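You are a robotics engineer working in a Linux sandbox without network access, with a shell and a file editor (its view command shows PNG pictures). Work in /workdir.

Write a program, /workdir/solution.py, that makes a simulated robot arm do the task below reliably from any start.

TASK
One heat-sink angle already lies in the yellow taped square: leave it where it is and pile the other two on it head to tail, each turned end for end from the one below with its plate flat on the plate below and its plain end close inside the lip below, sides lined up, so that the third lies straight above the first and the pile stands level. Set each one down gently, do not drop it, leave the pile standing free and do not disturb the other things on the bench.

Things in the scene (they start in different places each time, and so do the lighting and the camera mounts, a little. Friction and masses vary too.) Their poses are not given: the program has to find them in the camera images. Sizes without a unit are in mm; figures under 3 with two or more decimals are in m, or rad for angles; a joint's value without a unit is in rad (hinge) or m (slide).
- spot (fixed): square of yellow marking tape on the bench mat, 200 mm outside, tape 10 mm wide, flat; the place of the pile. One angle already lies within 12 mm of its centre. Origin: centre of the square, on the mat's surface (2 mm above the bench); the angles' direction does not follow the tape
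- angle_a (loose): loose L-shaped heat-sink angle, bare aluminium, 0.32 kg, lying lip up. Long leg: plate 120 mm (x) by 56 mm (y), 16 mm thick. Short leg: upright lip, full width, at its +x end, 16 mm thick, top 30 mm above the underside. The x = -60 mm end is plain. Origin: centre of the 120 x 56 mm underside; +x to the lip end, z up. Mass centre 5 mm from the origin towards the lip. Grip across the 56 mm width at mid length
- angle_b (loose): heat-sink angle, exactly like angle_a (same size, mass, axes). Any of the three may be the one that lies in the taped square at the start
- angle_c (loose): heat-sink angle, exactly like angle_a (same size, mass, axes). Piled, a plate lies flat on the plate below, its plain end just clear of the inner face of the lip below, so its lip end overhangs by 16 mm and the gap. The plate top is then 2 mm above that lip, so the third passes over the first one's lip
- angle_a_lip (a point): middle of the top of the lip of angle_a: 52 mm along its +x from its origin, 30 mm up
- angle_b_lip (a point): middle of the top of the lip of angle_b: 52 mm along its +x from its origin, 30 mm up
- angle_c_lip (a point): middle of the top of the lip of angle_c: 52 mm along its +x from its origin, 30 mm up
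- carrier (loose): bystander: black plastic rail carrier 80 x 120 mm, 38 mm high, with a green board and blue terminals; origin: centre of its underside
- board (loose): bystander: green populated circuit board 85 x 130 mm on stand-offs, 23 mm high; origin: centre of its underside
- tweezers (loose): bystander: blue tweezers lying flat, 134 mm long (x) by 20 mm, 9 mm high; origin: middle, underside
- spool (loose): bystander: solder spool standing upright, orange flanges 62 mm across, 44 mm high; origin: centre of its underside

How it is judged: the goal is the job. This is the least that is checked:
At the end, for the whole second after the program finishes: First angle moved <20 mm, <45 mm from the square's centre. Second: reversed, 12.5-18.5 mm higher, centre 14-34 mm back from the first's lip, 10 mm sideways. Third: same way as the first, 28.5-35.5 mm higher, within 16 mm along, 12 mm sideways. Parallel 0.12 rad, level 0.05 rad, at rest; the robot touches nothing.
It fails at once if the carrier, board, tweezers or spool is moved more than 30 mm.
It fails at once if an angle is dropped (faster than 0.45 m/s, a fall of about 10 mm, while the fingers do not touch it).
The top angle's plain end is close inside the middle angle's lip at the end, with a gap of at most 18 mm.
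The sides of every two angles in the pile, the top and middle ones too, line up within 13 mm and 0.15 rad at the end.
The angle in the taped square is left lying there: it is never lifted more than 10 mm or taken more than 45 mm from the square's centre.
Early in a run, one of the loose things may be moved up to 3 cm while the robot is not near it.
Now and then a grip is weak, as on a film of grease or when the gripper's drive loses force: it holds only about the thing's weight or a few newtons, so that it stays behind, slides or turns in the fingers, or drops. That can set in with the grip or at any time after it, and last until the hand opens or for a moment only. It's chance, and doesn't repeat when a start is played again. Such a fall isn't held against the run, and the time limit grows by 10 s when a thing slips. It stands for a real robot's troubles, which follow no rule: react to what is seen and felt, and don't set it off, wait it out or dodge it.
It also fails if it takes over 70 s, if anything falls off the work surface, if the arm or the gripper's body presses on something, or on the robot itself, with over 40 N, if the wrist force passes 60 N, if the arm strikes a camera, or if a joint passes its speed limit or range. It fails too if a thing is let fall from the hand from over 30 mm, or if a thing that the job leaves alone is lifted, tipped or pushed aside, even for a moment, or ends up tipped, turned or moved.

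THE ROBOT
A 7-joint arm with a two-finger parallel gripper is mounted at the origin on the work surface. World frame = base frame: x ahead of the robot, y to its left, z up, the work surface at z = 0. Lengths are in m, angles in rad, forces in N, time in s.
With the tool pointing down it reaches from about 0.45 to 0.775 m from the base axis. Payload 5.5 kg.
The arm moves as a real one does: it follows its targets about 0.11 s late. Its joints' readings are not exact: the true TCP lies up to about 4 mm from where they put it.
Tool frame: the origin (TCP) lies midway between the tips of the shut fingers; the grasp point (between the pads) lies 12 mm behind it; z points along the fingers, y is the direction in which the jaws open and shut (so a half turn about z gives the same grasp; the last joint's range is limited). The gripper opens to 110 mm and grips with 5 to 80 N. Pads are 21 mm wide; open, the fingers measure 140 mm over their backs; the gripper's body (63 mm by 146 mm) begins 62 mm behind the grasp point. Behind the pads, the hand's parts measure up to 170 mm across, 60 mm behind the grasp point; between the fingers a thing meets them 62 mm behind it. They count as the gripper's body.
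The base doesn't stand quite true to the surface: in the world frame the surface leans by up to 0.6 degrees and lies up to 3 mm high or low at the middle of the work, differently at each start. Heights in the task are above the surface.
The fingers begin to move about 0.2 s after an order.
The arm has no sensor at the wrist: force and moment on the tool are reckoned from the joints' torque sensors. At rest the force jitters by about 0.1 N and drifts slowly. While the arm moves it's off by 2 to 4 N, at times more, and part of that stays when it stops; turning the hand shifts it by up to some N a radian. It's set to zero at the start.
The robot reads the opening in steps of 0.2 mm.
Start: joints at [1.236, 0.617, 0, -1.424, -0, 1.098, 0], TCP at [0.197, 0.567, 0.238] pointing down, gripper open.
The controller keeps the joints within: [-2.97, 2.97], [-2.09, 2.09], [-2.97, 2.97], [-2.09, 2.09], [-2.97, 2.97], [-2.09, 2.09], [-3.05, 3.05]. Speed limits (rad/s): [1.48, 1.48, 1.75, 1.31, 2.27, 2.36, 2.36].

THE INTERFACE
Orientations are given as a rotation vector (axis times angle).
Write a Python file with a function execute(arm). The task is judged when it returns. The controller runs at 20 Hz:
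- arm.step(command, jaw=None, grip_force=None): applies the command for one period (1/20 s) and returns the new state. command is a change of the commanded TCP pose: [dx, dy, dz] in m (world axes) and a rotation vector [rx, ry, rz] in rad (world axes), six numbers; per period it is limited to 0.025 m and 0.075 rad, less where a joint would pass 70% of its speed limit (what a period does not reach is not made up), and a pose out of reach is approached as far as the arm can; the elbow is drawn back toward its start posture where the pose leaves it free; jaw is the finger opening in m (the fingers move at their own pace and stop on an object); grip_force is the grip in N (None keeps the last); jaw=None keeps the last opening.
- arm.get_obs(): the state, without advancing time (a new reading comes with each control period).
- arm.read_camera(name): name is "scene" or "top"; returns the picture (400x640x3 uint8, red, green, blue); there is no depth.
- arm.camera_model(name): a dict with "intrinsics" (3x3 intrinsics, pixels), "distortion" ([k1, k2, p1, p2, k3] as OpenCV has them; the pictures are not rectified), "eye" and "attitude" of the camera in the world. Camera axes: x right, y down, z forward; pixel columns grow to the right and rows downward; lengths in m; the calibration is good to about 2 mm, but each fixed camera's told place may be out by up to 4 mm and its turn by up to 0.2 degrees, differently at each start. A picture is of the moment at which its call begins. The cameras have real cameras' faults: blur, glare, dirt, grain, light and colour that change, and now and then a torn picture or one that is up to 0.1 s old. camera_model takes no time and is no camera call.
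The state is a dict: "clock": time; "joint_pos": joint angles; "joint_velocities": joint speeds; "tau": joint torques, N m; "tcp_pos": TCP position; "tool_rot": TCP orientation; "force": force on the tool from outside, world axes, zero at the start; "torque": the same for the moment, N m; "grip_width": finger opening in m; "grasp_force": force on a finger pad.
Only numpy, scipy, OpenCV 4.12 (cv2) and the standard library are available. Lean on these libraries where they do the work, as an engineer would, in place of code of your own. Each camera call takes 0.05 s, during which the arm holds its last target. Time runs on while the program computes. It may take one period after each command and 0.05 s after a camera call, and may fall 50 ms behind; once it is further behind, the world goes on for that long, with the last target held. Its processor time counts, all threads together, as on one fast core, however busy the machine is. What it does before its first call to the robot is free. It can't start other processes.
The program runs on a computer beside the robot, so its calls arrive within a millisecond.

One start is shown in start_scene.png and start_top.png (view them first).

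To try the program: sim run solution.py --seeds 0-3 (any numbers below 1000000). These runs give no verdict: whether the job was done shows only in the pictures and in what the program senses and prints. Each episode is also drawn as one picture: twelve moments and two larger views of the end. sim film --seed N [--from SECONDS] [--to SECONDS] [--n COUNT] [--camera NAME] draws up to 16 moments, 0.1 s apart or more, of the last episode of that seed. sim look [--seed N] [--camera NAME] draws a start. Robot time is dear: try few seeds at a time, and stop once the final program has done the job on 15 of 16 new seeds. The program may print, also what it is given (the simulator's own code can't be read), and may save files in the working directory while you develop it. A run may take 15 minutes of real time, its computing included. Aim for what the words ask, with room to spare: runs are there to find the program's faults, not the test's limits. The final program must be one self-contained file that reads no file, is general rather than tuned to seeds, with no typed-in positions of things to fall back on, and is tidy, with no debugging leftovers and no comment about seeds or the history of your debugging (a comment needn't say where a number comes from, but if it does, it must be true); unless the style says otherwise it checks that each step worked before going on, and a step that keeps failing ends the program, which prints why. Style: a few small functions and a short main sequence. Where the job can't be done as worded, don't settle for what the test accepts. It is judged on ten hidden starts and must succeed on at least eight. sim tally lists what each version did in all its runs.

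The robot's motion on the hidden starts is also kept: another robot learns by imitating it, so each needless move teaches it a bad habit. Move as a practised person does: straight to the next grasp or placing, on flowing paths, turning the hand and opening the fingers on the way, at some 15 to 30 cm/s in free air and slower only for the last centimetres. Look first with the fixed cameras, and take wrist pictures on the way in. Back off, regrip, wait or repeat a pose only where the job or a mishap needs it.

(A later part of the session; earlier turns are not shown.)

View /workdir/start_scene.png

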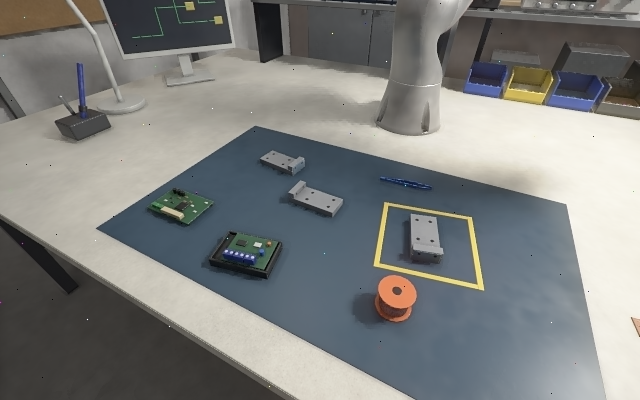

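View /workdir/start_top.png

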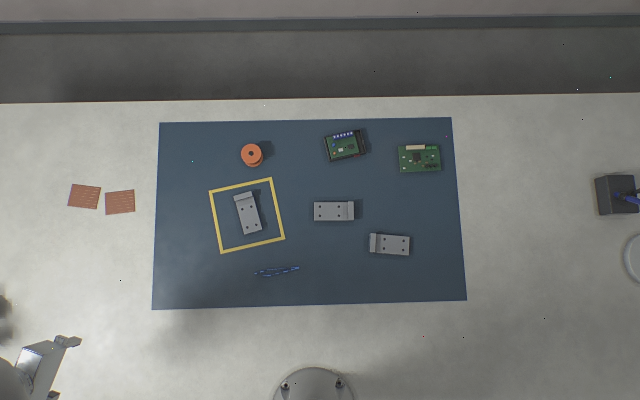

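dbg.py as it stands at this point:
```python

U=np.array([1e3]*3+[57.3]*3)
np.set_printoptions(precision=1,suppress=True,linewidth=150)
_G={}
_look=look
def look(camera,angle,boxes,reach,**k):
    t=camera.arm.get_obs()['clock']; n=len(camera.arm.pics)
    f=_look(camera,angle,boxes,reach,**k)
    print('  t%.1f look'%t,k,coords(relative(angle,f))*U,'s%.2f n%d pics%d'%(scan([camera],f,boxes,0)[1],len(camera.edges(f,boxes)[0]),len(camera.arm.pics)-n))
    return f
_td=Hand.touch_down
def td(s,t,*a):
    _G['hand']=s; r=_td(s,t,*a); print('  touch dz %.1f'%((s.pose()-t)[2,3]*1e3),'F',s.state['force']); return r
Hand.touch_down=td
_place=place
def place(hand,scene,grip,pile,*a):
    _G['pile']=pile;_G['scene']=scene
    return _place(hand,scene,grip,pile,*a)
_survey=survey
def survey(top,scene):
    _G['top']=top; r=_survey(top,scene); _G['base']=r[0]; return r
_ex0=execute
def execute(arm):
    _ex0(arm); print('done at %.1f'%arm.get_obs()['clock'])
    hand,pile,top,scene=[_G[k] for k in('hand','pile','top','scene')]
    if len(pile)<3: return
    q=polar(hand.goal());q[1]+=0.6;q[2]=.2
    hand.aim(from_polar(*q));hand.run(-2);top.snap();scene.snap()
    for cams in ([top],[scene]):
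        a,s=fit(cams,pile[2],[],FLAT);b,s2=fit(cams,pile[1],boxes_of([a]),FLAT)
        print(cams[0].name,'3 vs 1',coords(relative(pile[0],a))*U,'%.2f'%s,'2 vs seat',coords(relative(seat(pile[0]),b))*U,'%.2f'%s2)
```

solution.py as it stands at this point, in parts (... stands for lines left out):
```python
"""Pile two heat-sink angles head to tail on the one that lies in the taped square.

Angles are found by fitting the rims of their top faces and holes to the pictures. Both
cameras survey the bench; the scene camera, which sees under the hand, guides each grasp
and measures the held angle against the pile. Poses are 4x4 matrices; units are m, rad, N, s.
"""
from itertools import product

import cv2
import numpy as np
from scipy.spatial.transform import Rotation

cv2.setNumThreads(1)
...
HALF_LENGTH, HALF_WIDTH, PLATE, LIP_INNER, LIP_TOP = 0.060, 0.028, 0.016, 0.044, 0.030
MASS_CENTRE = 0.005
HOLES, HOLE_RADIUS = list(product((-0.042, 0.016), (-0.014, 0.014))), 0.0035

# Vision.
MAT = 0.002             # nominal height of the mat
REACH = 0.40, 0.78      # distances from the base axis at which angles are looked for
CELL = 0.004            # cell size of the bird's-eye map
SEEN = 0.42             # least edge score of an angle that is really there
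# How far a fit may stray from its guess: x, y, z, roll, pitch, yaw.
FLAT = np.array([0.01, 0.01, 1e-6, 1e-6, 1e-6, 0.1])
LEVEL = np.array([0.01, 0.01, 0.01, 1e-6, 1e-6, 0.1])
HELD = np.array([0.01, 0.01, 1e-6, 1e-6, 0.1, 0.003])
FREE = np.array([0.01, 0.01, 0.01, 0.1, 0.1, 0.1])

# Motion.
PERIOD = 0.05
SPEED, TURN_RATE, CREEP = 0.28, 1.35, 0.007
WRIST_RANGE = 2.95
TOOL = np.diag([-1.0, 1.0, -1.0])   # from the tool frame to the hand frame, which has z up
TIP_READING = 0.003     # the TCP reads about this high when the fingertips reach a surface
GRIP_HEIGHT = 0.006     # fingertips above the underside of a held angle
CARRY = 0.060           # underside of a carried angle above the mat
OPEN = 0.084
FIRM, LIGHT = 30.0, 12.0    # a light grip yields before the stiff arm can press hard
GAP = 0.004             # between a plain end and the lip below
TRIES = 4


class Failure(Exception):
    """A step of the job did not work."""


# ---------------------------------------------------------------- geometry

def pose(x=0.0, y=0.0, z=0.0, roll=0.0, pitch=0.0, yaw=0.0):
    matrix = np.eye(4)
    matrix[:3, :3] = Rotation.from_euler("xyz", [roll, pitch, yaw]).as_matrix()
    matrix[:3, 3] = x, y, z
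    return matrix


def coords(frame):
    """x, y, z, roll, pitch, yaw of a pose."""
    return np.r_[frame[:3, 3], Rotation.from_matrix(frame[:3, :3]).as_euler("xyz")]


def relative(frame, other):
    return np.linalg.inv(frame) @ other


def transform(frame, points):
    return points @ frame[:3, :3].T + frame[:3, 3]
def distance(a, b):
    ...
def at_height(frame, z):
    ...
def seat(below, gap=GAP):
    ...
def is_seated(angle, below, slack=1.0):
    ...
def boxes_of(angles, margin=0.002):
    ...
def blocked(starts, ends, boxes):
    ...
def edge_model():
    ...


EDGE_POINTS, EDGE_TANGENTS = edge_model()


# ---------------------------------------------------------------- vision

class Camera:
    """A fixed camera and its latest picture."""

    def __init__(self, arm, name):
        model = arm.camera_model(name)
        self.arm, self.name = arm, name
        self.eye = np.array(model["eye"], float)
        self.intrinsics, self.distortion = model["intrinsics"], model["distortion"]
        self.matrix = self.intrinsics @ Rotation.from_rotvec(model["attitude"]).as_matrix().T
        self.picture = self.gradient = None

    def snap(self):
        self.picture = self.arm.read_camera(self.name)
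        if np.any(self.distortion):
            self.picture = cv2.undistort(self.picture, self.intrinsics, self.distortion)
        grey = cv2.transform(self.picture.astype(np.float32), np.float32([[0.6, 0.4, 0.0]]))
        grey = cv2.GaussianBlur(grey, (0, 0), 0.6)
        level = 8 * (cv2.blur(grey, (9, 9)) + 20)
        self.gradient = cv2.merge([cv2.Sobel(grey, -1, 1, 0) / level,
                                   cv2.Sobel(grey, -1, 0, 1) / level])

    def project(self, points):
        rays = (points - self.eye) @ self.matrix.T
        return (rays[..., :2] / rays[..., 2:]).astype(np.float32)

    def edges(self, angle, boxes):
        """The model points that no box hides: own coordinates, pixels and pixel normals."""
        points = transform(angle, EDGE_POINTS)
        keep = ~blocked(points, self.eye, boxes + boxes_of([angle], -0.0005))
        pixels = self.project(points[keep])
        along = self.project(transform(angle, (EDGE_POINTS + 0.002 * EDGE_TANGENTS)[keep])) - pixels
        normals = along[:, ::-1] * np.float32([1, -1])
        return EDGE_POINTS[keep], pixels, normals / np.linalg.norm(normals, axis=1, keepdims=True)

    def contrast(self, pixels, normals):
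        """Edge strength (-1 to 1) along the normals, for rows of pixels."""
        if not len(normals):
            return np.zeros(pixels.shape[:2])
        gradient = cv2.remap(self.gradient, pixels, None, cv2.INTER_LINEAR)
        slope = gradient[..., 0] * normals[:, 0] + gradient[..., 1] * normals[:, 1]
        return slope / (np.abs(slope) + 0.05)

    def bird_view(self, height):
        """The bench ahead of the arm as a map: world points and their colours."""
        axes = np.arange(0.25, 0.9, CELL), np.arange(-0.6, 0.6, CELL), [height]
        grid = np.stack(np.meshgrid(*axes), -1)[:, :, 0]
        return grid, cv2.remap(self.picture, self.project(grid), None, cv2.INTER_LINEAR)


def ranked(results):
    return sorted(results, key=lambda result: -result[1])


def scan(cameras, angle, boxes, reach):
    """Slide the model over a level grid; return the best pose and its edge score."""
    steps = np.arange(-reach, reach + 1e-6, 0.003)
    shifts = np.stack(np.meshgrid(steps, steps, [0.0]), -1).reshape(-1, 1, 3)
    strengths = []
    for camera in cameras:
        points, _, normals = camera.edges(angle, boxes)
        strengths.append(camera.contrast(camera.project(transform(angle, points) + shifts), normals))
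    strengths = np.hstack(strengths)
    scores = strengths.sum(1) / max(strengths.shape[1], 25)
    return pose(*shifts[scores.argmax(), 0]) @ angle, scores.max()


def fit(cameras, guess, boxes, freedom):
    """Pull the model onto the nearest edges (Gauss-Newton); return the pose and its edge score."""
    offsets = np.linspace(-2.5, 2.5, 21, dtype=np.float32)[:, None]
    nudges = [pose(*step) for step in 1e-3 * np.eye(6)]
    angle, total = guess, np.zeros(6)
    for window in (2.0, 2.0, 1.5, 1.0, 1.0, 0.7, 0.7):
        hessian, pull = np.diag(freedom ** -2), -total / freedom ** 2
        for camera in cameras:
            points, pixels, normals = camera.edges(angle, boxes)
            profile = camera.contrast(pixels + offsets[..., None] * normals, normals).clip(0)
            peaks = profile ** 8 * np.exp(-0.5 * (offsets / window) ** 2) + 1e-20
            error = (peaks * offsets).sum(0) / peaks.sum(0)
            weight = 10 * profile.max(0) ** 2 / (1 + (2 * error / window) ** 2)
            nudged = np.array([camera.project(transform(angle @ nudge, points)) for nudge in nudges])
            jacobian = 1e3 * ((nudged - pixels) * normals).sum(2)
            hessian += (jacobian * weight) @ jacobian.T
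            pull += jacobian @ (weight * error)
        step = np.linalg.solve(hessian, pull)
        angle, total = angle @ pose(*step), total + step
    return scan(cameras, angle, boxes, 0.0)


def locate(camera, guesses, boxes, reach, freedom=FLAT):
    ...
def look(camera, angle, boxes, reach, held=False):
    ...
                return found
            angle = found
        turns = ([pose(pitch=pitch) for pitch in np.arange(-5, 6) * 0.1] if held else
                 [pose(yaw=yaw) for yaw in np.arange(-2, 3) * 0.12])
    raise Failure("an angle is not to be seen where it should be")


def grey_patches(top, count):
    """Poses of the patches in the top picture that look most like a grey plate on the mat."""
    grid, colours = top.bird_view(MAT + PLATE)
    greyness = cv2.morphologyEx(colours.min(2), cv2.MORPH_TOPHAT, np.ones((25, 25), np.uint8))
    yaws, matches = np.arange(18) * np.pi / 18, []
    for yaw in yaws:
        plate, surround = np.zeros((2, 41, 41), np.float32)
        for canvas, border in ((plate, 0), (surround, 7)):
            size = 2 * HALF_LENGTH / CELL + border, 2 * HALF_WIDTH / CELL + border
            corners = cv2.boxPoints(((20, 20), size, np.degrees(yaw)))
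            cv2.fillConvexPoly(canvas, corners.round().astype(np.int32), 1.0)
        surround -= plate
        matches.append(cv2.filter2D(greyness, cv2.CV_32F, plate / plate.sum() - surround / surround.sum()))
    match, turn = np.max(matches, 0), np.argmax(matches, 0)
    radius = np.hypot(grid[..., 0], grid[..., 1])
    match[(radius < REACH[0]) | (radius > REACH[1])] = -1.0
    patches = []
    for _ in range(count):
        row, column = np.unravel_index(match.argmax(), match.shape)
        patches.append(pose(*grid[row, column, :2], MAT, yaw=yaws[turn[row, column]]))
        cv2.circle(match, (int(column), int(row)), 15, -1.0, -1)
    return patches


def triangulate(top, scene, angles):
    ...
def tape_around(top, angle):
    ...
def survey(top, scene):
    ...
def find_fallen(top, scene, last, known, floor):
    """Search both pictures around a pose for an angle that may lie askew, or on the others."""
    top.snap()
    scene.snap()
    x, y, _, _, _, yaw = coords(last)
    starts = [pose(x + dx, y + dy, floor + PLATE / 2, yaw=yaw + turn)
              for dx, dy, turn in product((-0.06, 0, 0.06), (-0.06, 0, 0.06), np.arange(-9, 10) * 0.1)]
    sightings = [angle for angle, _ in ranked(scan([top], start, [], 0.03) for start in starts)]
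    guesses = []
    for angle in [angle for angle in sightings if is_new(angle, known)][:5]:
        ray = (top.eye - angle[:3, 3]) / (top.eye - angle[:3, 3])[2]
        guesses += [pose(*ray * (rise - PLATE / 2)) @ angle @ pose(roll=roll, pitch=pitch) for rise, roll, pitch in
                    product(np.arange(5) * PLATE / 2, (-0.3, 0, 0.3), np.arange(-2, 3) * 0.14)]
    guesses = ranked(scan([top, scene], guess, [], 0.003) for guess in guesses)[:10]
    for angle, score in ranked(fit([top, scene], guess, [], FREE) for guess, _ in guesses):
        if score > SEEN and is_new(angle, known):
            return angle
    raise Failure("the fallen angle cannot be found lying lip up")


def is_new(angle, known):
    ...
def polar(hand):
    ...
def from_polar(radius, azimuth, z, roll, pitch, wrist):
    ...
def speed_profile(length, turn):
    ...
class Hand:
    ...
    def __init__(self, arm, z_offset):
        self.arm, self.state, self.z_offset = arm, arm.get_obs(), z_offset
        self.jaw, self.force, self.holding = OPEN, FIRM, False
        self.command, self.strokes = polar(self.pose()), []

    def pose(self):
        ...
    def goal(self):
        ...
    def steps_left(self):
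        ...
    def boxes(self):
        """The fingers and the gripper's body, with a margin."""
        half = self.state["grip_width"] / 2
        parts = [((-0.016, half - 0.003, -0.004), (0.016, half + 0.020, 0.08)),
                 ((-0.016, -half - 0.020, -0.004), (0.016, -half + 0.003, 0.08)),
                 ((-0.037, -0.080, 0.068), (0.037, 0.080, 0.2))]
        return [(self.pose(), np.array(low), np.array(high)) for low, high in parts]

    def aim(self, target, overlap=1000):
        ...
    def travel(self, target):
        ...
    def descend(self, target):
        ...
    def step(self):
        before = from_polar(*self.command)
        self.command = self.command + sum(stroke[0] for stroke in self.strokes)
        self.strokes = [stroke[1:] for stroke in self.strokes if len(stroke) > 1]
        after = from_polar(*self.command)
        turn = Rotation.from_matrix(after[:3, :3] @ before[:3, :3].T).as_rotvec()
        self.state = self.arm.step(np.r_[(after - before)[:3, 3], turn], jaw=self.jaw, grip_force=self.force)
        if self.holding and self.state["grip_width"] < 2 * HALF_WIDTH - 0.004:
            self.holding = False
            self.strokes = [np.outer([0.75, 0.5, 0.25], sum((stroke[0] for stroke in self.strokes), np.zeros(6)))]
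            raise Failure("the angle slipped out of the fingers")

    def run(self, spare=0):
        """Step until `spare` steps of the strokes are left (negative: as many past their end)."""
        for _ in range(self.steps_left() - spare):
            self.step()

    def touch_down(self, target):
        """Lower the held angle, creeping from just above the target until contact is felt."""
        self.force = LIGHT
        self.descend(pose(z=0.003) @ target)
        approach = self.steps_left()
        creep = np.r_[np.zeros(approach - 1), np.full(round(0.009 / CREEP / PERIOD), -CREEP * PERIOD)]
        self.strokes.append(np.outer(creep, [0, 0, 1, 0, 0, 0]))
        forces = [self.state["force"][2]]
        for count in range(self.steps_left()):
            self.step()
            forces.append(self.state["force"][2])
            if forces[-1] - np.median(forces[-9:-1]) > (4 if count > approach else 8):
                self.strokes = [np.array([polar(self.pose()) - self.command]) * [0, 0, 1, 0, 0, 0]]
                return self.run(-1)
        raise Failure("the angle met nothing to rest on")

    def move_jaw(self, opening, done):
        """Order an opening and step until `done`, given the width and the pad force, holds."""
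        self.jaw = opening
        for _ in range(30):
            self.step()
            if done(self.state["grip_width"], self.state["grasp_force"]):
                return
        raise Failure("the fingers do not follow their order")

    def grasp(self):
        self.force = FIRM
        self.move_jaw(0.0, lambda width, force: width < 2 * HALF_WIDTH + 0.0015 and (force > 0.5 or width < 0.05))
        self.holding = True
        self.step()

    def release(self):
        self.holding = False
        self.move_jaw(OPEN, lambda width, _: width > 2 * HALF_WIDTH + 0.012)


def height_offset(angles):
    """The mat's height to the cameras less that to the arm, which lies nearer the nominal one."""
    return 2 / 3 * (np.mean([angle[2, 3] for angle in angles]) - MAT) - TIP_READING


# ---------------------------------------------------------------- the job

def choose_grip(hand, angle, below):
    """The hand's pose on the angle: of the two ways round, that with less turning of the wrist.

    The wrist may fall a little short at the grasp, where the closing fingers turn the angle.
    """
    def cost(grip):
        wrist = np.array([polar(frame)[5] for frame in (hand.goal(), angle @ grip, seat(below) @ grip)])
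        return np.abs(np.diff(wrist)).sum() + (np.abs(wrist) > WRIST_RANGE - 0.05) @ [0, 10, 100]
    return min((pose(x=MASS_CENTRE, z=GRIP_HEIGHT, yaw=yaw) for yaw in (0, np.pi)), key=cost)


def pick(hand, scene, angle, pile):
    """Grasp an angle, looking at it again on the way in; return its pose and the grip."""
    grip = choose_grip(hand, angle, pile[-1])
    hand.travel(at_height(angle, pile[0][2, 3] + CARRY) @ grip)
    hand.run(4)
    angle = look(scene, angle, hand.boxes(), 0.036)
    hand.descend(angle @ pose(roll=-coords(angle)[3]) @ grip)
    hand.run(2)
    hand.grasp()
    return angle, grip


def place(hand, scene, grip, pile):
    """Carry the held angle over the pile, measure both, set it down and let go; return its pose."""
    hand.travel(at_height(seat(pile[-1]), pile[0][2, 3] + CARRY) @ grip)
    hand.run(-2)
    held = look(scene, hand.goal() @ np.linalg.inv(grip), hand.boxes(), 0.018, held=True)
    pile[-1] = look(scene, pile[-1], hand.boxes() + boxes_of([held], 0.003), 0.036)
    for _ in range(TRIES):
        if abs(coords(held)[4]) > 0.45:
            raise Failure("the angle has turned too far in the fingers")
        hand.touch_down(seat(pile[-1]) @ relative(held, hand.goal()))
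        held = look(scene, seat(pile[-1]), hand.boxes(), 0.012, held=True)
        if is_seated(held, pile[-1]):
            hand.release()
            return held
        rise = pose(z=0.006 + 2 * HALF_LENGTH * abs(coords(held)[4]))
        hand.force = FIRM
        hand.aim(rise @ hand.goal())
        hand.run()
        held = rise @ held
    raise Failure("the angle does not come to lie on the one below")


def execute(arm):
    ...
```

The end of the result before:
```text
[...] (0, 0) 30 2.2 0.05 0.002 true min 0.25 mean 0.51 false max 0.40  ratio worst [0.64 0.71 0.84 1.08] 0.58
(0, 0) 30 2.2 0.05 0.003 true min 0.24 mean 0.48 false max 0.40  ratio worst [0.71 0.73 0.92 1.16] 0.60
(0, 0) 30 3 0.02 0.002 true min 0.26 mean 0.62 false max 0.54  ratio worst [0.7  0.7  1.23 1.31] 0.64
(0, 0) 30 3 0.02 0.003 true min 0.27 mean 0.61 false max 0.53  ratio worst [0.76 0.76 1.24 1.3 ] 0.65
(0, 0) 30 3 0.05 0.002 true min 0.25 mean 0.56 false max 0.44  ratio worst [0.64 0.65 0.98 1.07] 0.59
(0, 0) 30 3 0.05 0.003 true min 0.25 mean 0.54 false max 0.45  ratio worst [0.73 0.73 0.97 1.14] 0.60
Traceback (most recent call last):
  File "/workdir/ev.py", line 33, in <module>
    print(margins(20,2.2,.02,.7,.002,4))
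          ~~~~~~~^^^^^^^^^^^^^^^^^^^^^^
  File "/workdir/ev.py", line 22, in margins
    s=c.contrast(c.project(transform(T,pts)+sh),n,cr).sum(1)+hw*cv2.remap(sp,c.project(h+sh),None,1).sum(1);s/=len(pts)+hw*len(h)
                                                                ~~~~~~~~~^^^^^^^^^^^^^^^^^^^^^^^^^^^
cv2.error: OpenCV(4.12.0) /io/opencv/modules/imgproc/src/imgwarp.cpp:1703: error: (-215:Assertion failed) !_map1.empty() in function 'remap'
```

```bash
cd /workdir; cat > ov.py <<'E'
import pickle,numpy as np,work as W,cv2
from work import *
C=pickle.load(open('cases.pkl','rb'))
class A:
    def __init__(s,m,p):s.m=m;s.p=p
    def camera_model(s,n):return s.m
    def read_camera(s,n):return s.p
L=[]
for f,t,m,eye,p,T,b in C:
    if '388199' not in f and '2178' not in f: continue
    c=Camera(A(m,p),'scene');c.eye=eye;c.snap()
    o=np.round(c.project(T[:3,3]+[0,0,.02]))-40
    im=cv2.resize(cv2.convertScaleAbs(p[int(o[1]):int(o[1])+80,int(o[0]):int(o[0])+80],alpha=1.3),None,fx=6,fy=6,interpolation=cv2.INTER_CUBIC)
    for u in c.edges(T,b)[1]: cv2.circle(im,tuple(((u-o+.5)*6).astype(int).tolist()),1,(255,0,0),-1)
    L.append(im)
while len(L)%4:L.append(L[0]*0)
cv2.imwrite('T.png',np.vstack([np.hstack(L[i:i+4]) for i in range(0,len(L),4)])[...,::-1])
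E
python3 ov.py
```

View /workdir/T.png

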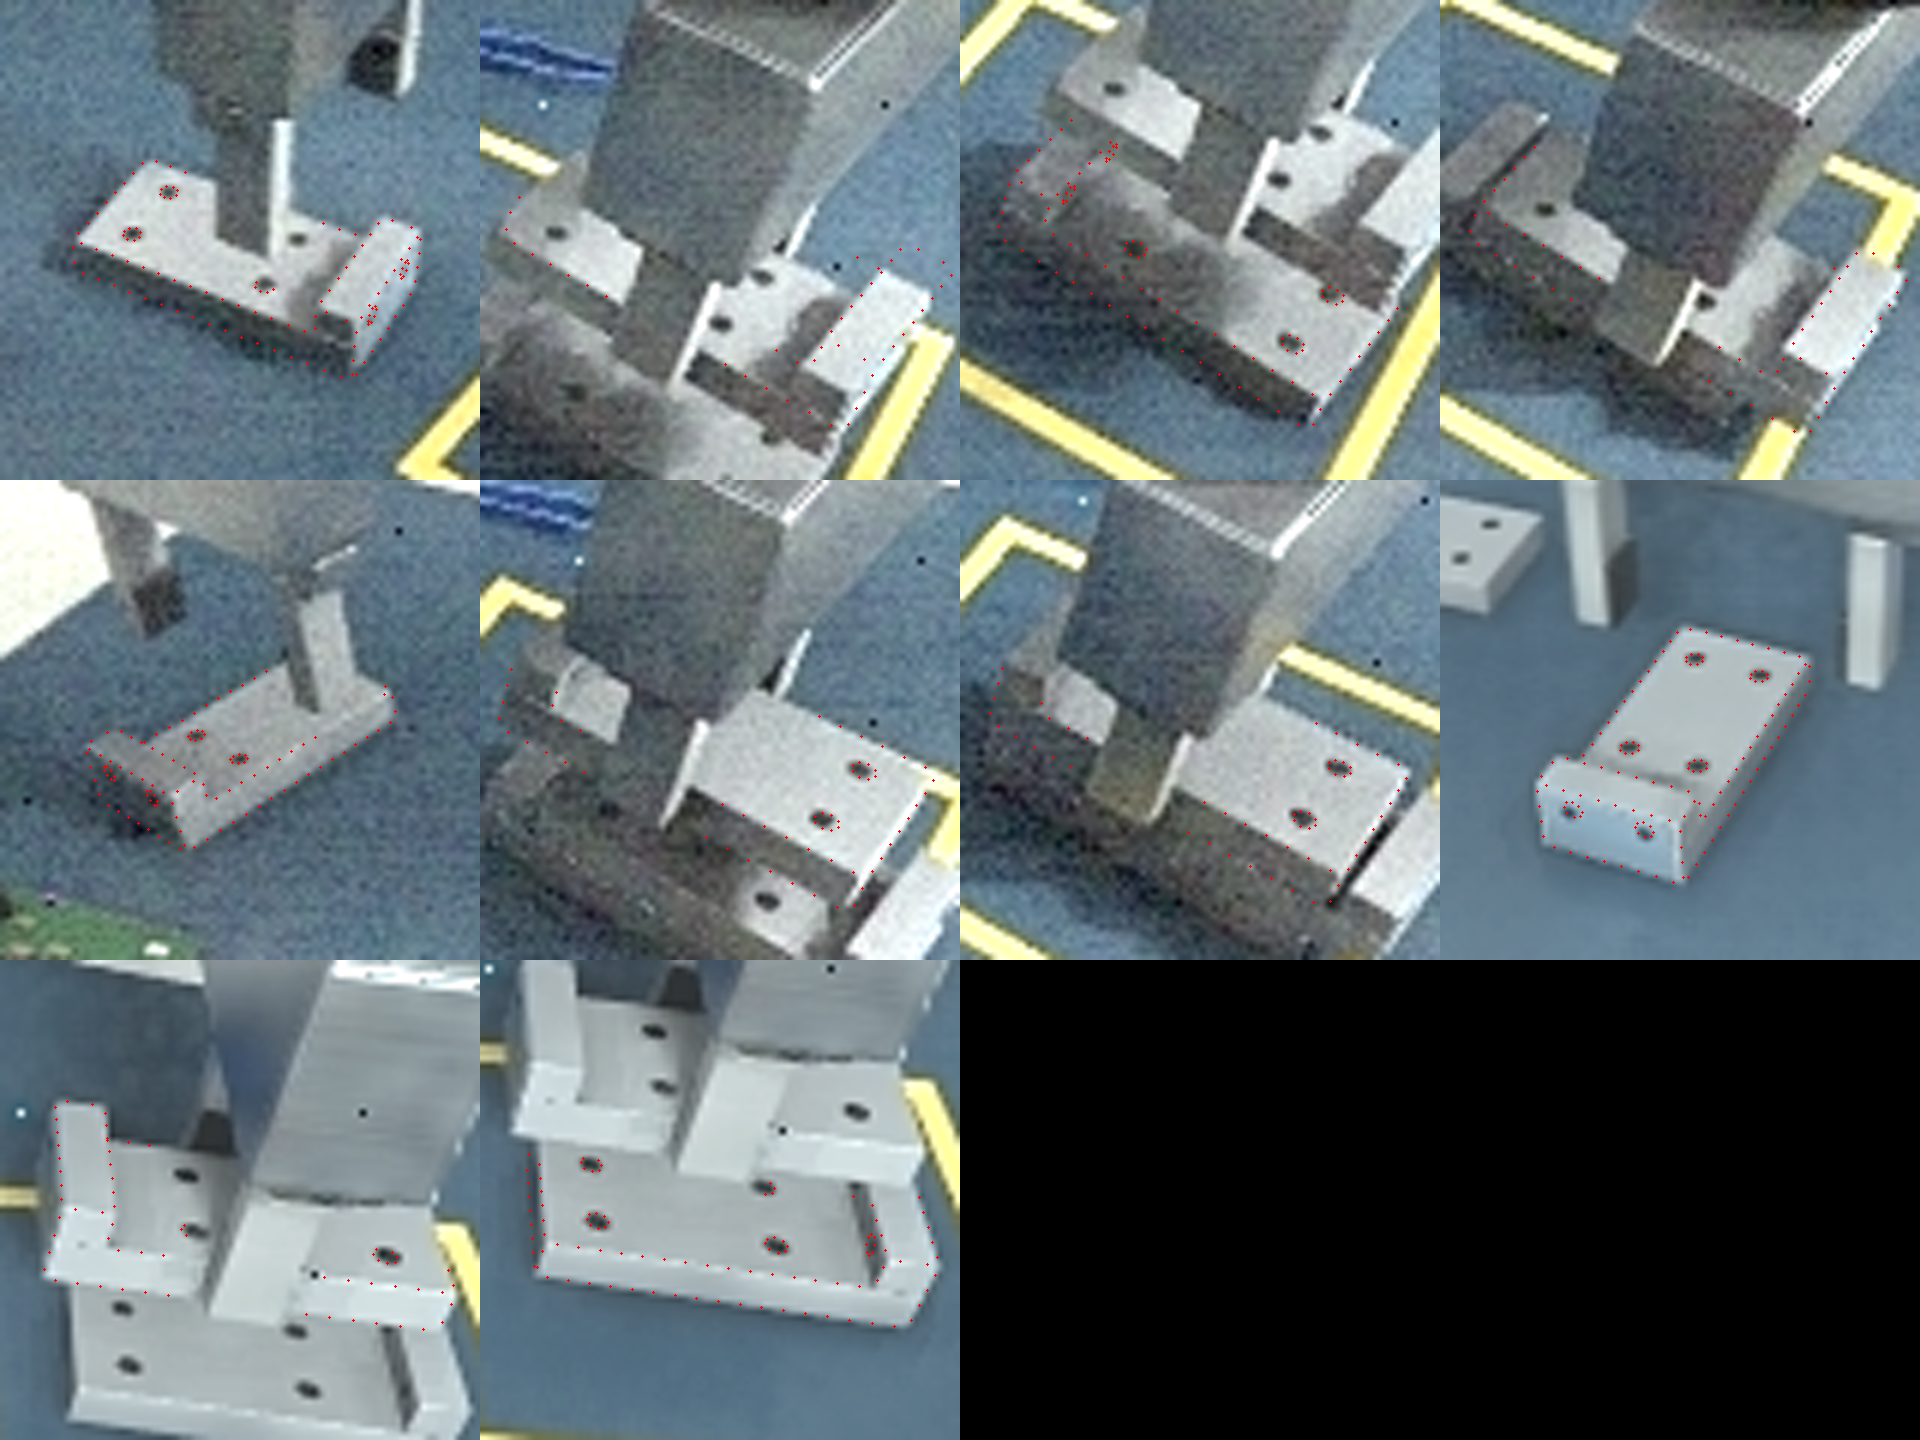

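```bash
cd /workdir; python3 - <<'E'
s=open('work.py').read()
def rep(a,b,new):
    global s
    i=s.index(a); j=s.index(b,i) if b else len(s); s=s[:i]+new+s[j:]
def sub(a,b):
    global s
    assert a in s,a
    s=s.replace(a,b)
sub("fitting the rims of their top faces and holes to","fitting a model of their edges and holes to")
sub('''PLATE_HOLES_X, HOLES_Y, LIP_HOLES_Z, HOLE_RADIUS = (-0.042, 0.016), (-0.014, 0.014), 0.022, 0.0035
''','''HOLE_RADIUS = 0.0037
HOLES = np.array([((x, y, z), normal) for y in (-0.014, 0.014) for x, z, normal in (
    (-0.042, PLATE, (0, 0, 1)), (0.016, PLATE, (0, 0, 1)),
    (LIP_INNER, 0.022, (-1, 0, 0)), (HALF_LENGTH, 0.022, (1, 0, 0)))])     # centres and normals
''')
rep("    holes = [((x, y, PLATE)","        spoke","    for (centre, normal), turn in product(HOLES, np.arange(8) * np.pi / 4):\n")
sub("    ex, ey, ez = np.eye(3)\n","    ey = np.array([0.0, 1.0, 0.0])\n")
sub("MIX=[0.6,0.4,0.0]; ALPHA=(0.0,0.8); SAT=0.05\n","")
sub("np.float32([MIX])","np.float32([[0.7, 0.3, 0.0]])")
sub("np.maximum(slope, -slope*np.float32(np.where(creases, ALPHA[1], ALPHA[0])))","np.maximum(slope, -slope * np.float32(0.8) * creases)")
sub("slope / (np.abs(slope) + SAT)","slope / (slope + 0.05)")
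sub("self.picture = self.gradient = None","self.picture = self.gradient = self.spots = None")
rep("        level = 8 *","    def project","""        level = cv2.blur(grey, (9, 9)) + 20
        self.gradient = cv2.merge([cv2.Sobel(grey, -1, *order, scale=1 / 8) / level for order in ((1, 0), (0, 1))])
        spots = cv2.GaussianBlur((cv2.erode(grey, RING) - grey).clip(0) / level, (0, 0), 0.7)
        self.spots = spots / (spots + 0.05)

""")
sub("# How far a fit","RING = np.uint8(np.abs(np.hypot(*np.mgrid[-3:4, -3:4]) - 2.6) < 0.5)    # pixels around a hole\n# How far a fit")
sub("SEEN = 0.42             # least edge score of an angle that is really there","SEEN = 0.36             # least score of an angle that is really there\nHOLE_WEIGHT = 15        # a hole counts as much as this many edge points")
sub("HELD = np.array([0.01, 0.01, 1e-6, 1e-6, 0.1, 0.003])","HELD = np.array([0.01, 0.01, 1e-6, 1e-6, 1e-6, 0.002])\nTIPPED = np.array([0.01, 0.01, 1e-6, 1e-6, 0.1, 0.002])")
rep("    def edges(","        pixels = self.project(points[keep])",'''    def sees(self, angle, points, faces, boxes):
        """Which of an angle's points are not hidden and lie on a face turned to the camera."""
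        points = transform(angle, points)
        view = (self.eye - points) @ angle[:3, :3]
        facing = (faces * view).sum(-1) > 0.15 * np.linalg.norm(view, axis=1)
        return facing & ~blocked(points, self.eye, boxes + boxes_of([angle], -0.0005))

    def edges(self, angle, boxes):
        """The edge points in view: own coordinates, pixels, pixel normals towards the
        angle's inside, and whether each lies on a crease between two visible faces."""
        left, right = self.sees(angle, EDGE_POINTS, EDGE_FACES, boxes)
        keep = left | right
''')
sub("pixels = self.project(points[keep])","pixels = self.project(transform(angle, EDGE_POINTS[keep]))")
sub("EDGE_POINTS, EDGE_TANGENTS, LEFT_FACES, RIGHT_FACES = edge_model()","EDGE_POINTS, EDGE_TANGENTS, EDGE_FACES = edge_model()")
sub("    return np.array(rows).swapaxes(0, 1)","    points, tangents, *faces = np.array(rows).swapaxes(0, 1)\n    return points, tangents, np.array(faces)")
sub('''        if not len(normals):
            return np.zeros(pixels.shape[:2])
        gradient = cv2.remap(self.gradient, pixels, None, cv2.INTER_LINEAR)
''','''        gradient = sample(self.gradient, pixels)
''')
sub("cv2.remap(self.picture, self.project(grid), None, cv2.INTER_LINEAR)","sample(self.picture, self.project(grid))")
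sub("class Camera:",'''def sample(image, pixels):
    if not pixels.size:
        return np.zeros(pixels.shape[:2] + image.shape[2:])
    return cv2.remap(image, pixels, None, cv2.INTER_LINEAR)


class Camera:''')
rep("def scan(","def fit(",'''def scan(cameras, angle, boxes, reach):
    """Slide the model over a level grid; return the best pose and its score (0 to 1)."""
    steps = np.arange(-reach, reach + 1e-6, 0.003)
    shifts = np.stack(np.meshgrid(steps, steps, [0.0]), -1).reshape(-1, 1, 3)
    scores, count = 0.0, 0
    for camera in cameras:
        points, _, normals, creases = camera.edges(angle, boxes)
        holes = HOLES[camera.sees(angle, HOLES[:, 0], HOLES[:, 1], boxes), 0]
        scores += camera.contrast(camera.project(transform(angle, points) + shifts), normals, creases).sum(1)
        scores += HOLE_WEIGHT * sample(camera.spots, camera.project(transform(angle, holes) + shifts)).sum(1)
        count += len(points) + HOLE_WEIGHT * len(holes)
    return pose(*shifts[scores.argmax(), 0]) @ angle, scores.max() / max(count, 40)


''')
sub("its edge score","its score")
sub("    nudges = [pose(*step) for step in 1e-3 * np.eye(6)]\n","")
sub("nudged = np.array([camera.project(transform(angle @ nudge, points)) for nudge in nudges])","nudged = np.array([camera.project(transform(frame, points)) for frame in neighbours])")
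sub("        for camera in cameras:\n            points, pixels","        neighbours = [moved(angle, step) for step in 1e-3 * np.eye(6)]\n        for camera in cameras:\n            points, pixels")
sub("angle, total = angle @ pose(*step), total + step","angle, total = moved(angle, step), total + step")
sub("def relative(",'''def moved(frame, step):
    """A pose shifted along the world's axes and turned about its own."""
    result = frame.copy()
    result[:3, 3] += step[:3]
    result[:3, :3] = frame[:3, :3] @ cv2.Rodrigues(step[3:])[0]
    return result


def relative(''')
rep("def look(","def grey_patches",'''def look(camera, angle, boxes, slack=0.003, held=False):
    """Measure an angle in a new picture, expecting it within `slack` of the given pose.

    It is taken to have moved, or tipped in the fingers, only if that fits clearly better
    and the next picture agrees.
    """
    if held:
        turns, reach, near, far = [pose(pitch=0.1 * i) for i in range(-5, 6)], 0.018, HELD, TIPPED
    else:
        turns, reach, near, far = [pose(yaw=0.1 * i) for i in range(-1, 2)], 0.036, FLAT, FLAT
    for _ in range(TRIES):
        camera.snap()
        found, score = locate(camera, [angle], boxes, slack, near)
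        rival, rival_score = locate(camera, [angle @ turn for turn in turns], boxes, reach, far)
        if rival_score > max(SEEN, score + 0.06):
            angle = rival
        elif score > SEEN:
            return found
    raise Failure("an angle is not to be seen where it should be")


''')
rep("        parts = [((-0.016","        return [(self.pose()",'''        parts = [((-0.013, half - 0.001, -0.002), (0.013, half + 0.016, 0.08)),
                 ((-0.013, -half - 0.016, -0.002), (0.013, -half + 0.001, 0.08)),
                 ((-0.032, -0.073, 0.074), (0.032, 0.073, 0.2))]
''')
sub("The fingers and the gripper's body, with a margin.","The fingers and the gripper's body.")
sub('''            self.strokes = [np.outer([0.75, 0.5, 0.25], sum((stroke[0] for stroke in self.strokes), np.zeros(6)))]
''','''            self.halt()
''')
sub('''                self.strokes = [np.array([polar(self.pose()) - self.command]) * [0, 0, 1, 0, 0, 0]]
''','''                self.halt()
''')
sub("    def run(self",'''    def halt(self):
        """Brake, and go no lower than the hand is now."""
        speed = sum((stroke[0] for stroke in self.strokes), np.zeros(6))
        speed[2] = max(speed[2], 0)
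        self.strokes = [np.outer([0.67, 0.33], speed)]
        self.strokes[0][0, 2] += max(self.pose()[2, 3] - self.command[2], 0)

    def run(self''')
sub("return self.run(-1)","return self.run()")
rep("    def grasp(self)","    def release",'''    def grasp(self):
        self.move_jaw(0.0, lambda width: width < 2 * HALF_WIDTH + 0.001)
        self.step()
        if self.state["grip_width"] < 2 * HALF_WIDTH - 0.002 or self.state["grasp_force"] < FIRM / 3:
            raise Failure("the fingers have no firm hold of the angle")
        self.holding = True

''')
sub("until `done`, given the width and the pad force, holds.","until the width read is `done`.")
sub('done(self.state["grip_width"], self.state["grasp_force"])','done(self.state["grip_width"])')
sub("lambda width, _: width","lambda width: width")
rep("def choose_grip",None,'''def choose_grip(hand, angle, below, others):
    """The hand's pose on the angle: with room for the fingers, near the mass centre, and
    the way round that needs less turning of the wrist.

    The wrist may fall a little short at the grasp, where the closing fingers turn the angle.
    """
    def has_room(grip):
        inner = np.array(list(product((-0.012, 0, 0.012), (-HALF_WIDTH, HALF_WIDTH), [0])))
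        outer = inner * [1, (OPEN / 2 + 0.016) / HALF_WIDTH, 1]
        return not blocked(transform(angle @ grip, inner), transform(angle @ grip, outer), boxes_of(others)).any()

    def cost(grip):
        wrist = np.array([polar(frame)[5] for frame in (hand.goal(), angle @ grip, seat(below) @ grip)])
        return np.abs(np.diff(wrist)).sum() + (np.abs(wrist) > WRIST_RANGE - 0.05) @ [0, 10, 100]

    for shift in (0, -0.01, 0.01, -0.02, 0.02, -0.03):
        grips = [pose(x=MASS_CENTRE + shift, z=GRIP_HEIGHT, yaw=yaw) for yaw in (0, np.pi)]
        if has_room(grips[0]):
            return min(grips, key=cost)
    raise Failure("there is no room for the fingers beside the angle")


def watch_pile(scene, pile, boxes, tolerance=0.0):
    """Bring the pose of the pile's top angle up to date, unless it is out of sight."""
    with suppress(Failure):
        found = look(scene, pile[-1], boxes)
        if distance(found, pile[-1]) > tolerance:
            pile[-1] = found


def pick(hand, scene, angle, pile, others):
    """Grasp an angle, looking at it again on the way in; return its pose and the grip."""
    unroll = pose(roll=-coords(angle)[3])
    grip = choose_grip(hand, angle @ unroll, pile[-1], pile + others)
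    hand.travel(pose(z=CARRY) @ angle @ unroll @ grip)
    hand.run(4)
    angle = look(scene, angle, hand.boxes()) @ unroll
    hand.descend(angle @ grip)
    hand.run(2)
    hand.jaw, hand.force = 0.0, FIRM
    hand.run()
    watch_pile(scene, pile, hand.boxes() + boxes_of([angle]))
    hand.grasp()
    return angle, grip


def carry(hand, scene, grip, pile):
    """Bring the held angle over the pile and measure it there; return its pose."""
    hand.travel(at_height(seat(pile[-1]), pile[0][2, 3] + CARRY) @ grip)
    hand.run(-2)
    held = look(scene, hand.goal() @ np.linalg.inv(grip), hand.boxes(), slack=0.009, held=True)
    if len(pile) == 1:      # higher up, the held angle hides the one below
        watch_pile(scene, pile, hand.boxes() + boxes_of([held]), tolerance=0.002)
    return held


def place(hand, scene, held, below):
    """Set the held angle down, and let go once it is seen to be seated; return its pose."""
    for _ in range(TRIES):
        if abs(coords(held)[4]) > 0.45:
            raise Failure("the angle has tipped too far in the fingers")
        hand.touch_down(seat(below) @ relative(held, hand.goal()))
        held = look(scene, seat(below), hand.boxes(), held=True)
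        if is_seated(held, below):
            hand.release()
            return look(scene, held, hand.boxes())
        rise = pose(z=0.006 + 2 * HALF_LENGTH * abs(coords(held)[4]))
        hand.force, held = FIRM, rise @ held
        hand.aim(rise @ hand.goal())
        hand.run()
    raise Failure("the angle does not come to lie on the one below")


def recover(hand, top, scene, angle, pile, others):
    """After a mishap with the angle last seen lying at `angle`, return where it lies now."""
    if hand.holding:
        grasp = angle @ hand.grip
        hand.force = FIRM
        hand.travel(pose(z=CARRY) @ grasp)
        with suppress(Failure):
            hand.touch_down(grasp)
    last = hand.pose() @ np.linalg.inv(hand.grip)
    hand.release()
    if np.linalg.norm((last - angle)[:3, 3]) < 0.03:
        return angle
    aside = polar(at_height(hand.goal(), max(hand.goal()[2, 3], pile[0][2, 3] + 0.1)))
    aside[1] += np.copysign(0.5, aside[1] - np.arctan2(top.eye[1], top.eye[0]))
    aside[3:5] = 0
    hand.travel(from_polar(*aside))
    hand.run()
    return find_fallen(top, scene, last, pile + others, pile[0][2, 3])


def pile_up(hand, top, scene, angle, pile, others):
    """Put one angle on the pile, starting afresh after a mishap."""
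    for _ in range(TRIES + 1):
        try:
            angle = pick(hand, scene, angle, pile, others)
            angle = place(hand, scene, carry(hand, scene, pile), pile[-1])
        except Failure as mishap:
            print(f"Mishap: {mishap}.")
            angle = recover(hand, top, scene, angle, pile, others)
        if is_seated(angle, pile[-1], slack=1.3):
            return pile.append(at_height(angle, seat(pile[-1])[2, 3]))
    raise Failure("an angle could not be piled in several tries")


def execute(arm):
    top, scene = Camera(arm, "top"), Camera(arm, "scene")
    try:
        base, near, far = retry(survey, top, scene)
        hand, pile = Hand(arm, height_offset([base, near, far])), [base]
        pile_up(hand, top, scene, near, pile, [far])
        pile_up(hand, top, scene, far, pile, [])
        hand.aim(pose(z=CARRY) @ hand.goal())
        hand.run(-2)
        print("The three angles are piled.")
    except Failure as failure:
        print(f"Stopped: {failure}.")
''')
sub("return its pose and the grip.","return where it lay.")
sub("    grip = choose_grip(hand, angle @ unroll","    hand.grip = choose_grip(hand, angle @ unroll")
sub("@ unroll @ grip)","@ unroll @ hand.grip)")
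sub("hand.descend(angle @ grip)","hand.descend(angle @ hand.grip)")
sub("    return angle, grip\n","    return angle\n")
sub("def carry(hand, scene, grip, pile)","def carry(hand, scene, pile)")
sub("+ CARRY) @ grip)","+ CARRY) @ hand.grip)")
sub("np.linalg.inv(grip)","np.linalg.inv(hand.grip)")
sub("        self.command, self.strokes =","        self.grip = np.eye(4)       # the hand's pose in the frame of the angle it goes for\n        self.command, self.strokes =")
sub("return find_fallen(top","return retry(find_fallen, top")
sub("from itertools","from contextlib import suppress\nfrom itertools")
sub('''did not work."""
''','''did not work."""


def retry(step, *args):
    """Run a step that takes its own pictures until it works, a few times at most."""
    for _ in range(TRIES - 1):
        with suppress(Failure):
            return step(*args)
    return step(*args)
''')
open('solution.py','w').write(s)
E
cat > dbg.py <<'E'

U=np.array([1e3]*3+[57.3]*3)
np.set_printoptions(precision=1,suppress=True,linewidth=150)
_G={}
_look=look
def look(camera,angle,boxes,**k):
    t=camera.arm.get_obs()['clock']; n=len(camera.arm.pics)
    try: f=_look(camera,angle,boxes,**k)
    except Failure: print('  t%.1f look FAILED'%t,k); raise
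    print('  t%.1f'%t,_sys._getframe(1).f_code.co_name,coords(relative(angle,f))*U,'s%.2f n%d pics%d'%(scan([camera],f,boxes,0)[1],len(camera.edges(f,boxes)[0]),len(camera.arm.pics)-n))
    return f
import sys as _sys
_td=Hand.touch_down
def td(s,t,*a):
    _G['hand']=s; r=_td(s,t,*a); print('  touch dz %.1f'%((s.pose()-t)[2,3]*1e3),'F',s.state['force']); return r
Hand.touch_down=td
_pu=pile_up
def pile_up(hand,top,scene,angle,pile,o):
    _G.update(pile=pile,scene=scene,top=top,hand=hand)
    return _pu(hand,top,scene,angle,pile,o)
_ff=find_fallen
def find_fallen(top,scene,last,known,floor):
    f=_ff(top,scene,last,known,floor); print('  t%.1f fallen'%top.arm.get_obs()['clock'],coords(f)*U,'floor %.1f'%(floor*1e3),'last',coords(last)*U,'s%.2f'%scan([top,scene],f,[],0)[1]); return f
_ex0=execute
def execute(arm):
    _ex0(arm); print('done at %.1f'%arm.get_obs()['clock'])
    if not _G or not CHECK: return
    hand,pile,top,scene=[_G[k] for k in('hand','pile','top','scene')]
    if len(pile)<3: return
    q=polar(hand.goal());q[1]+=0.5;q[2]=.15
    hand.aim(from_polar(*q));hand.run(-2);top.snap();scene.snap()
    a,s=locate(top,[pile[2]],[],.03);b,s2=fit([top,scene],pile[1],boxes_of([a]),FLAT)
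    print('RESULT top: 3 vs 1',coords(relative(pile[0],a))*U,'%.2f'%s,'2 vs seat',coords(relative(seat(pile[0]),b))*U,'%.2f'%s2)
CHECK=True
E
cat solution.py dbg.py rec.py > dev.py; sim run dev.py --seeds 0-5 | grep -v drawn
```

```text
seed 0: ran (19.11 s, 0.11 s of it while the program computed)
  peaks (forces smoothed over 0.04 s; joint_speed as a share of its limit): {'wrist_N': 20.41, 'joint_speed': 0.53}
  printed:
      t3.2 pick [-0.1  0.  -0.   0.  -0.   0.1] s0.53 n132 pics1
      t3.9 watch_pile [-15.1   4.4  -0.   -0.    0.    0.3] s0.59 n133 pics2
      t6.1 carry [-1.6 -3.4  0.  -0.   0.   0. ] s0.51 n73 pics1
      t6.1 watch_pile [-0.4  0.1 -0.  -0.   0.   0.2] s0.49 n79 pics1
      touch dz 3.5 F [-2.7  0.4  5.9]
      t6.9 place [ 0.7  0.4 -0.   0.  -0.   0. ] s0.62 n73 pics1
      t7.2 place [-0.   0.1 -0.   0.  -0.   0.4] s0.60 n75 pics1
      t9.8 pick [-0.3  0.1 -0.   0.   0.  -0.1] s0.48 n118 pics1
      t10.5 watch_pile [-0.3  0.1 -0.   0.  -0.  -0.1] s0.67 n115 pics1
      t13.7 carry [ 1.4  2.5  0.  -0.  -0.  -0. ] s0.49 n75 pics1
      touch dz -0.9 F [ -4.  -13.6   4.9]
      t14.9 place [ 0.8  0.4 -0.   0.  -0.  -0. ] s0.54 n72 pics1
      t15.2 place [-0.1  0.4 -0.  -0.   0.   0.2] s0.53 n71 pics1
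    The three angles are piled.
    done at 16.0
    RESULT top: 3 vs 1 [-0.5 -0.4 32.  -0.   0.  -0.8] 0.54 2 vs seat [ 0.8 -0.   0.   0.  -0.   1. ] 0.55
    data/r388199.pkl
seed 1: ran (20.37 s, 0.07 s of it while the program computed)
  peaks (forces smoothed over 0.04 s; joint_speed as a share of its limit): {'wrist_N': 9.7, 'joint_speed': 0.57}
  printed:
      t3.4 pick [ 0.2 -0.2  0.  -0.   0.   0.2] s0.67 n141 pics1
      t4.1 watch_pile [-0.4  0.1 -0.   0.  -0.   0.1] s0.65 n143 pics1
      t6.6 carry [-0.5 -2.5  0.   0.   0.  -0. ] s0.49 n109 pics1
      t6.7 watch_pile [ 0.   0.3 -0.  -0.  -0.   0. ] s0.66 n111 pics1
      touch dz -0.3 F [-5.   5.9  0.9]
      t7.9 place [ 0.4  0.6 -0.  -0.   0.  -0. ] s0.48 n97 pics1
      t8.2 place [ 0.1  0.1  0.   0.   0.  -0.1] s0.52 n92 pics1
      t10.6 pick [17.7 -9.6  0.   0.  -0.   0. ] s0.61 n107 pics1
      t11.5 watch_pile [-0.  0.  0. -0.  0.  0.] s0.54 n132 pics1
      t15.2 carry [ 4.9  2.5 -0.  -0.   0.  -0. ] s0.63 n85 pics1
      touch dz 0.3 F [-0.   1.3  2.4]
      t16.2 place [ 0.6  0.9  0.   0.  -0.   0. ] s0.50 n82 pics1
      t16.5 place [-0.1 -0.5 -0.  -0.  -0.   0.1] s0.47 n83 pics1
    The three angles are piled.
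    done at 17.3
    RESULT top: 3 vs 1 [ 1.  -1.2 32.   0.  -0.  -0.3] 0.61 2 vs seat [ 0.8  1.5  0.  -0.   0.  -0.4] 0.50
    data/r217816.pkl
seed 2: ran (20.05 s, 0.05 s of it while the program computed)
  peaks (forces smoothed over 0.04 s; joint_speed as a share of its limit): {'wrist_N': 9.87, 'joint_speed': 0.38}
  printed:
      t3.1 pick [-0.2  0.1 -0.   0.  -0.  -0.1] s0.62 n126 pics1
      t3.9 watch_pile [11.3 25.6  0.   0.  -0.   0.2] s0.68 n120 pics2
      t6.8 carry [-6.9  2.5 -0.   0.  -0.  -0.1] s0.64 n102 pics1
      t6.8 watch_pile [-0.2 -0.3  0.   0.   0.   0.1] s0.64 n87 pics1
      touch dz -0.6 F [-1.8  0.9  4.2]
      t8.1 place [ 0.7 -0.2 -0.  -0.   0.  -0. ] s0.66 n100 pics1
      t8.4 place [-0.   0.6 -0.  -0.   0.   0.3] s0.63 n110 pics1
      t10.8 pick [-0.6 -0.3 -0.  -0.   0.   0.1] s0.60 n118 pics1
      t11.6 watch_pile [-0.2 -0.3 -0.  -0.   0.  -0.2] s0.70 n122 pics1
      t14.7 carry [ 6.6 -2.4  0.  -0.   0.  -0.1] s0.63 n101 pics1
      touch dz -1.1 F [-2.4  2.4  1.8]
      t15.8 place [ 0.4  0.2 -0.  -0.   0.  -0. ] s0.62 n99 pics1
      t16.2 place [ 0.2 -0.3 -0.   0.   0.  -0.2] s0.61 n109 pics1
    The three angles are piled.
    done at 17.0
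    RESULT top: 3 vs 1 [ 0.4  2.5 32.   0.  -0.   0. ] 0.63 2 vs seat [ 1.6 -2.9 -0.  -0.   0.   0.3] 0.77
    data/r128652.pkl
seed 3: ran (19.38 s, 0.08 s of it while the program computed)
  peaks (forces smoothed over 0.04 s; joint_speed as a share of its limit): {'wrist_N': 8.72, 'joint_speed': 0.53}
  printed:
      t3.4 pick [-0.2 -0.   0.  -0.   0.  -0. ] s0.55 n128 pics1
      t4.1 watch_pile [-0.   0.  -0.   0.  -0.   0.1] s0.66 n141 pics1
      t6.6 carry [-0.4  1.5 -0.   0.  -0.   0. ] s0.60 n98 pics1
      t6.6 watch_pile [-0.1  0.3 -0.   0.   0.  -0.4] s0.67 n114 pics1
      touch dz -1.0 F [-0.5 -2.4  3.8]
      t7.9 place [-0.9  0.3 -0.   0.   0.   0. ] s0.63 n91 pics1
      t8.3 place [-0.5  0.4 -0.  -0.   0.   0.4] s0.57 n106 pics1
      t10.5 pick [ 0.   0.1  0.   0.  -0.  -0.1] s0.49 n120 pics1
      t11.2 watch_pile [-0.4 -0.  -0.  -0.   0.  -0.1] s0.69 n143 pics1
      t14.1 carry [ 1.7 -2.   0.  -0.   0.   0. ] s0.56 n102 pics1
      touch dz -0.7 F [-1.5 -3.2  4.7]
      t15.3 place [ 0.5 -0.2  0.  -0.   0.   0. ] s0.59 n101 pics1
      t15.6 place [ 0.3 -0.1  0.   0.   0.   0.1] s0.61 n111 pics1
    The three angles are piled.
    done at 16.4
    RESULT top: 3 vs 1 [ 2.5 -0.8 32.  -0.  -0.   0.3] 0.64 2 vs seat [-0.6  3.2 -0.  -0.   0.  -2.3] 0.67
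    data/r249085.pkl
seed 4: ran (20.57 s, 0.07 s of it while the program computed)
  peaks (forces smoothed over 0.04 s; joint_speed as a share of its limit): {'wrist_N': 11.85, 'joint_speed': 0.58}
  printed:
      t3.4 pick [-0.1  0.2  0.  -0.   0.   0.1] s0.57 n141 pics1
      t4.1 watch_pile [ 0.3  0.2  0.   0.   0.  -0.1] s0.59 n143 pics1
      t6.9 carry [ 6.  -3.3  0.  -0.   0.   0. ] s0.58 n78 pics1
      t6.9 watch_pile [ 0.2 -0.1  0.   0.   0.  -0.2] s0.51 n114 pics1
      touch dz -1.0 F [5.8 4.5 4.5]
      t8.2 place [ 0.1  1.2  0.  -0.   0.   0. ] s0.65 n71 pics1
      t8.6 place [ 0.   0.5  0.  -0.  -0.   0.5] s0.64 n71 pics1
      t10.9 pick [-14.7  -9.    0.   -0.   -0.    0.2] s0.53 n119 pics2
      t11.8 watch_pile [ 0.  -0.4  0.  -0.  -0.  -0.5] s0.60 n143 pics1
      t15.1 carry [-6.   3.   0.  -0.   0.  -0.1] s0.44 n98 pics1
      touch dz -0.8 F [-0.9  0.5  4.3]
      t16.3 place [ 0.9 -0.7  0.   0.   0.  -0.1] s0.44 n90 pics1
      t16.6 place [-0.   0.1  0.   0.  -0.  -1. ] s0.38 n92 pics1
    The three angles are piled.
    done at 17.4
    RESULT top: 3 vs 1 [-1.1 -1.9 32.   0.  -0.  -0.4] 0.57 2 vs seat [ 1.4  1.3  0.  -0.   0.  -0.1] 0.41
    data/r331244.pkl
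seed 5: ran (19.34 s, 0.09 s of it while the program computed)
  peaks (forces smoothed over 0.04 s; joint_speed as a share of its limit): {'wrist_N': 10.77, 'joint_speed': 0.61}
  printed:
      t3.1 pick [-0.   0.2 -0.   0.   0.  -0.3] s0.59 n127 pics1
      t3.8 watch_pile [ 9.8 21.2 -0.  -0.   0.   0.4] s0.73 n115 pics2
      t6.1 carry [ 1.4  0.1 -0.   0.  -0.   0. ] s0.58 n76 pics1
      t6.1 watch_pile [ 0.1  0.   0.  -0.  -0.   0.1] s0.67 n83 pics1
      touch dz 0.1 F [-1.9 -2.1  4.1]
      t7.3 place [ 0.3  0.1 -0.  -0.  -0.   0. ] s0.66 n77 pics1
      t7.6 place [-0.1  0.1 -0.   0.  -0.   0.5] s0.64 n75 pics1
      t10.1 pick [ 0.7 -0.6  0.  -0.   0.   0.4] s0.62 n138 pics1
      t10.8 watch_pile [-0.1 -0.2 -0.   0.  -0.   0.3] s0.69 n115 pics1
      t13.9 carry [ 2.6 -0.4 -0.   0.  -0.  -0.1] s0.59 n80 pics1
      touch dz -0.5 F [-0.3 -6.3  8.2]
      t15.1 place [ 0.2 -0.  -0.  -0.  -0.   0. ] s0.58 n81 pics1
      t15.4 place [ 0.1  0.5 -0.  -0.   0.   0.3] s0.57 n82 pics1
    The three angles are piled.
    done at 16.2
    RESULT top: 3 vs 1 [ 1.2  0.3 32.  -0.   0.   0.1] 0.57 2 vs seat [ 0.2 -0.3  0.   0.  -0.   0.9] 0.54
    data/r201692.pkl
6 run
```

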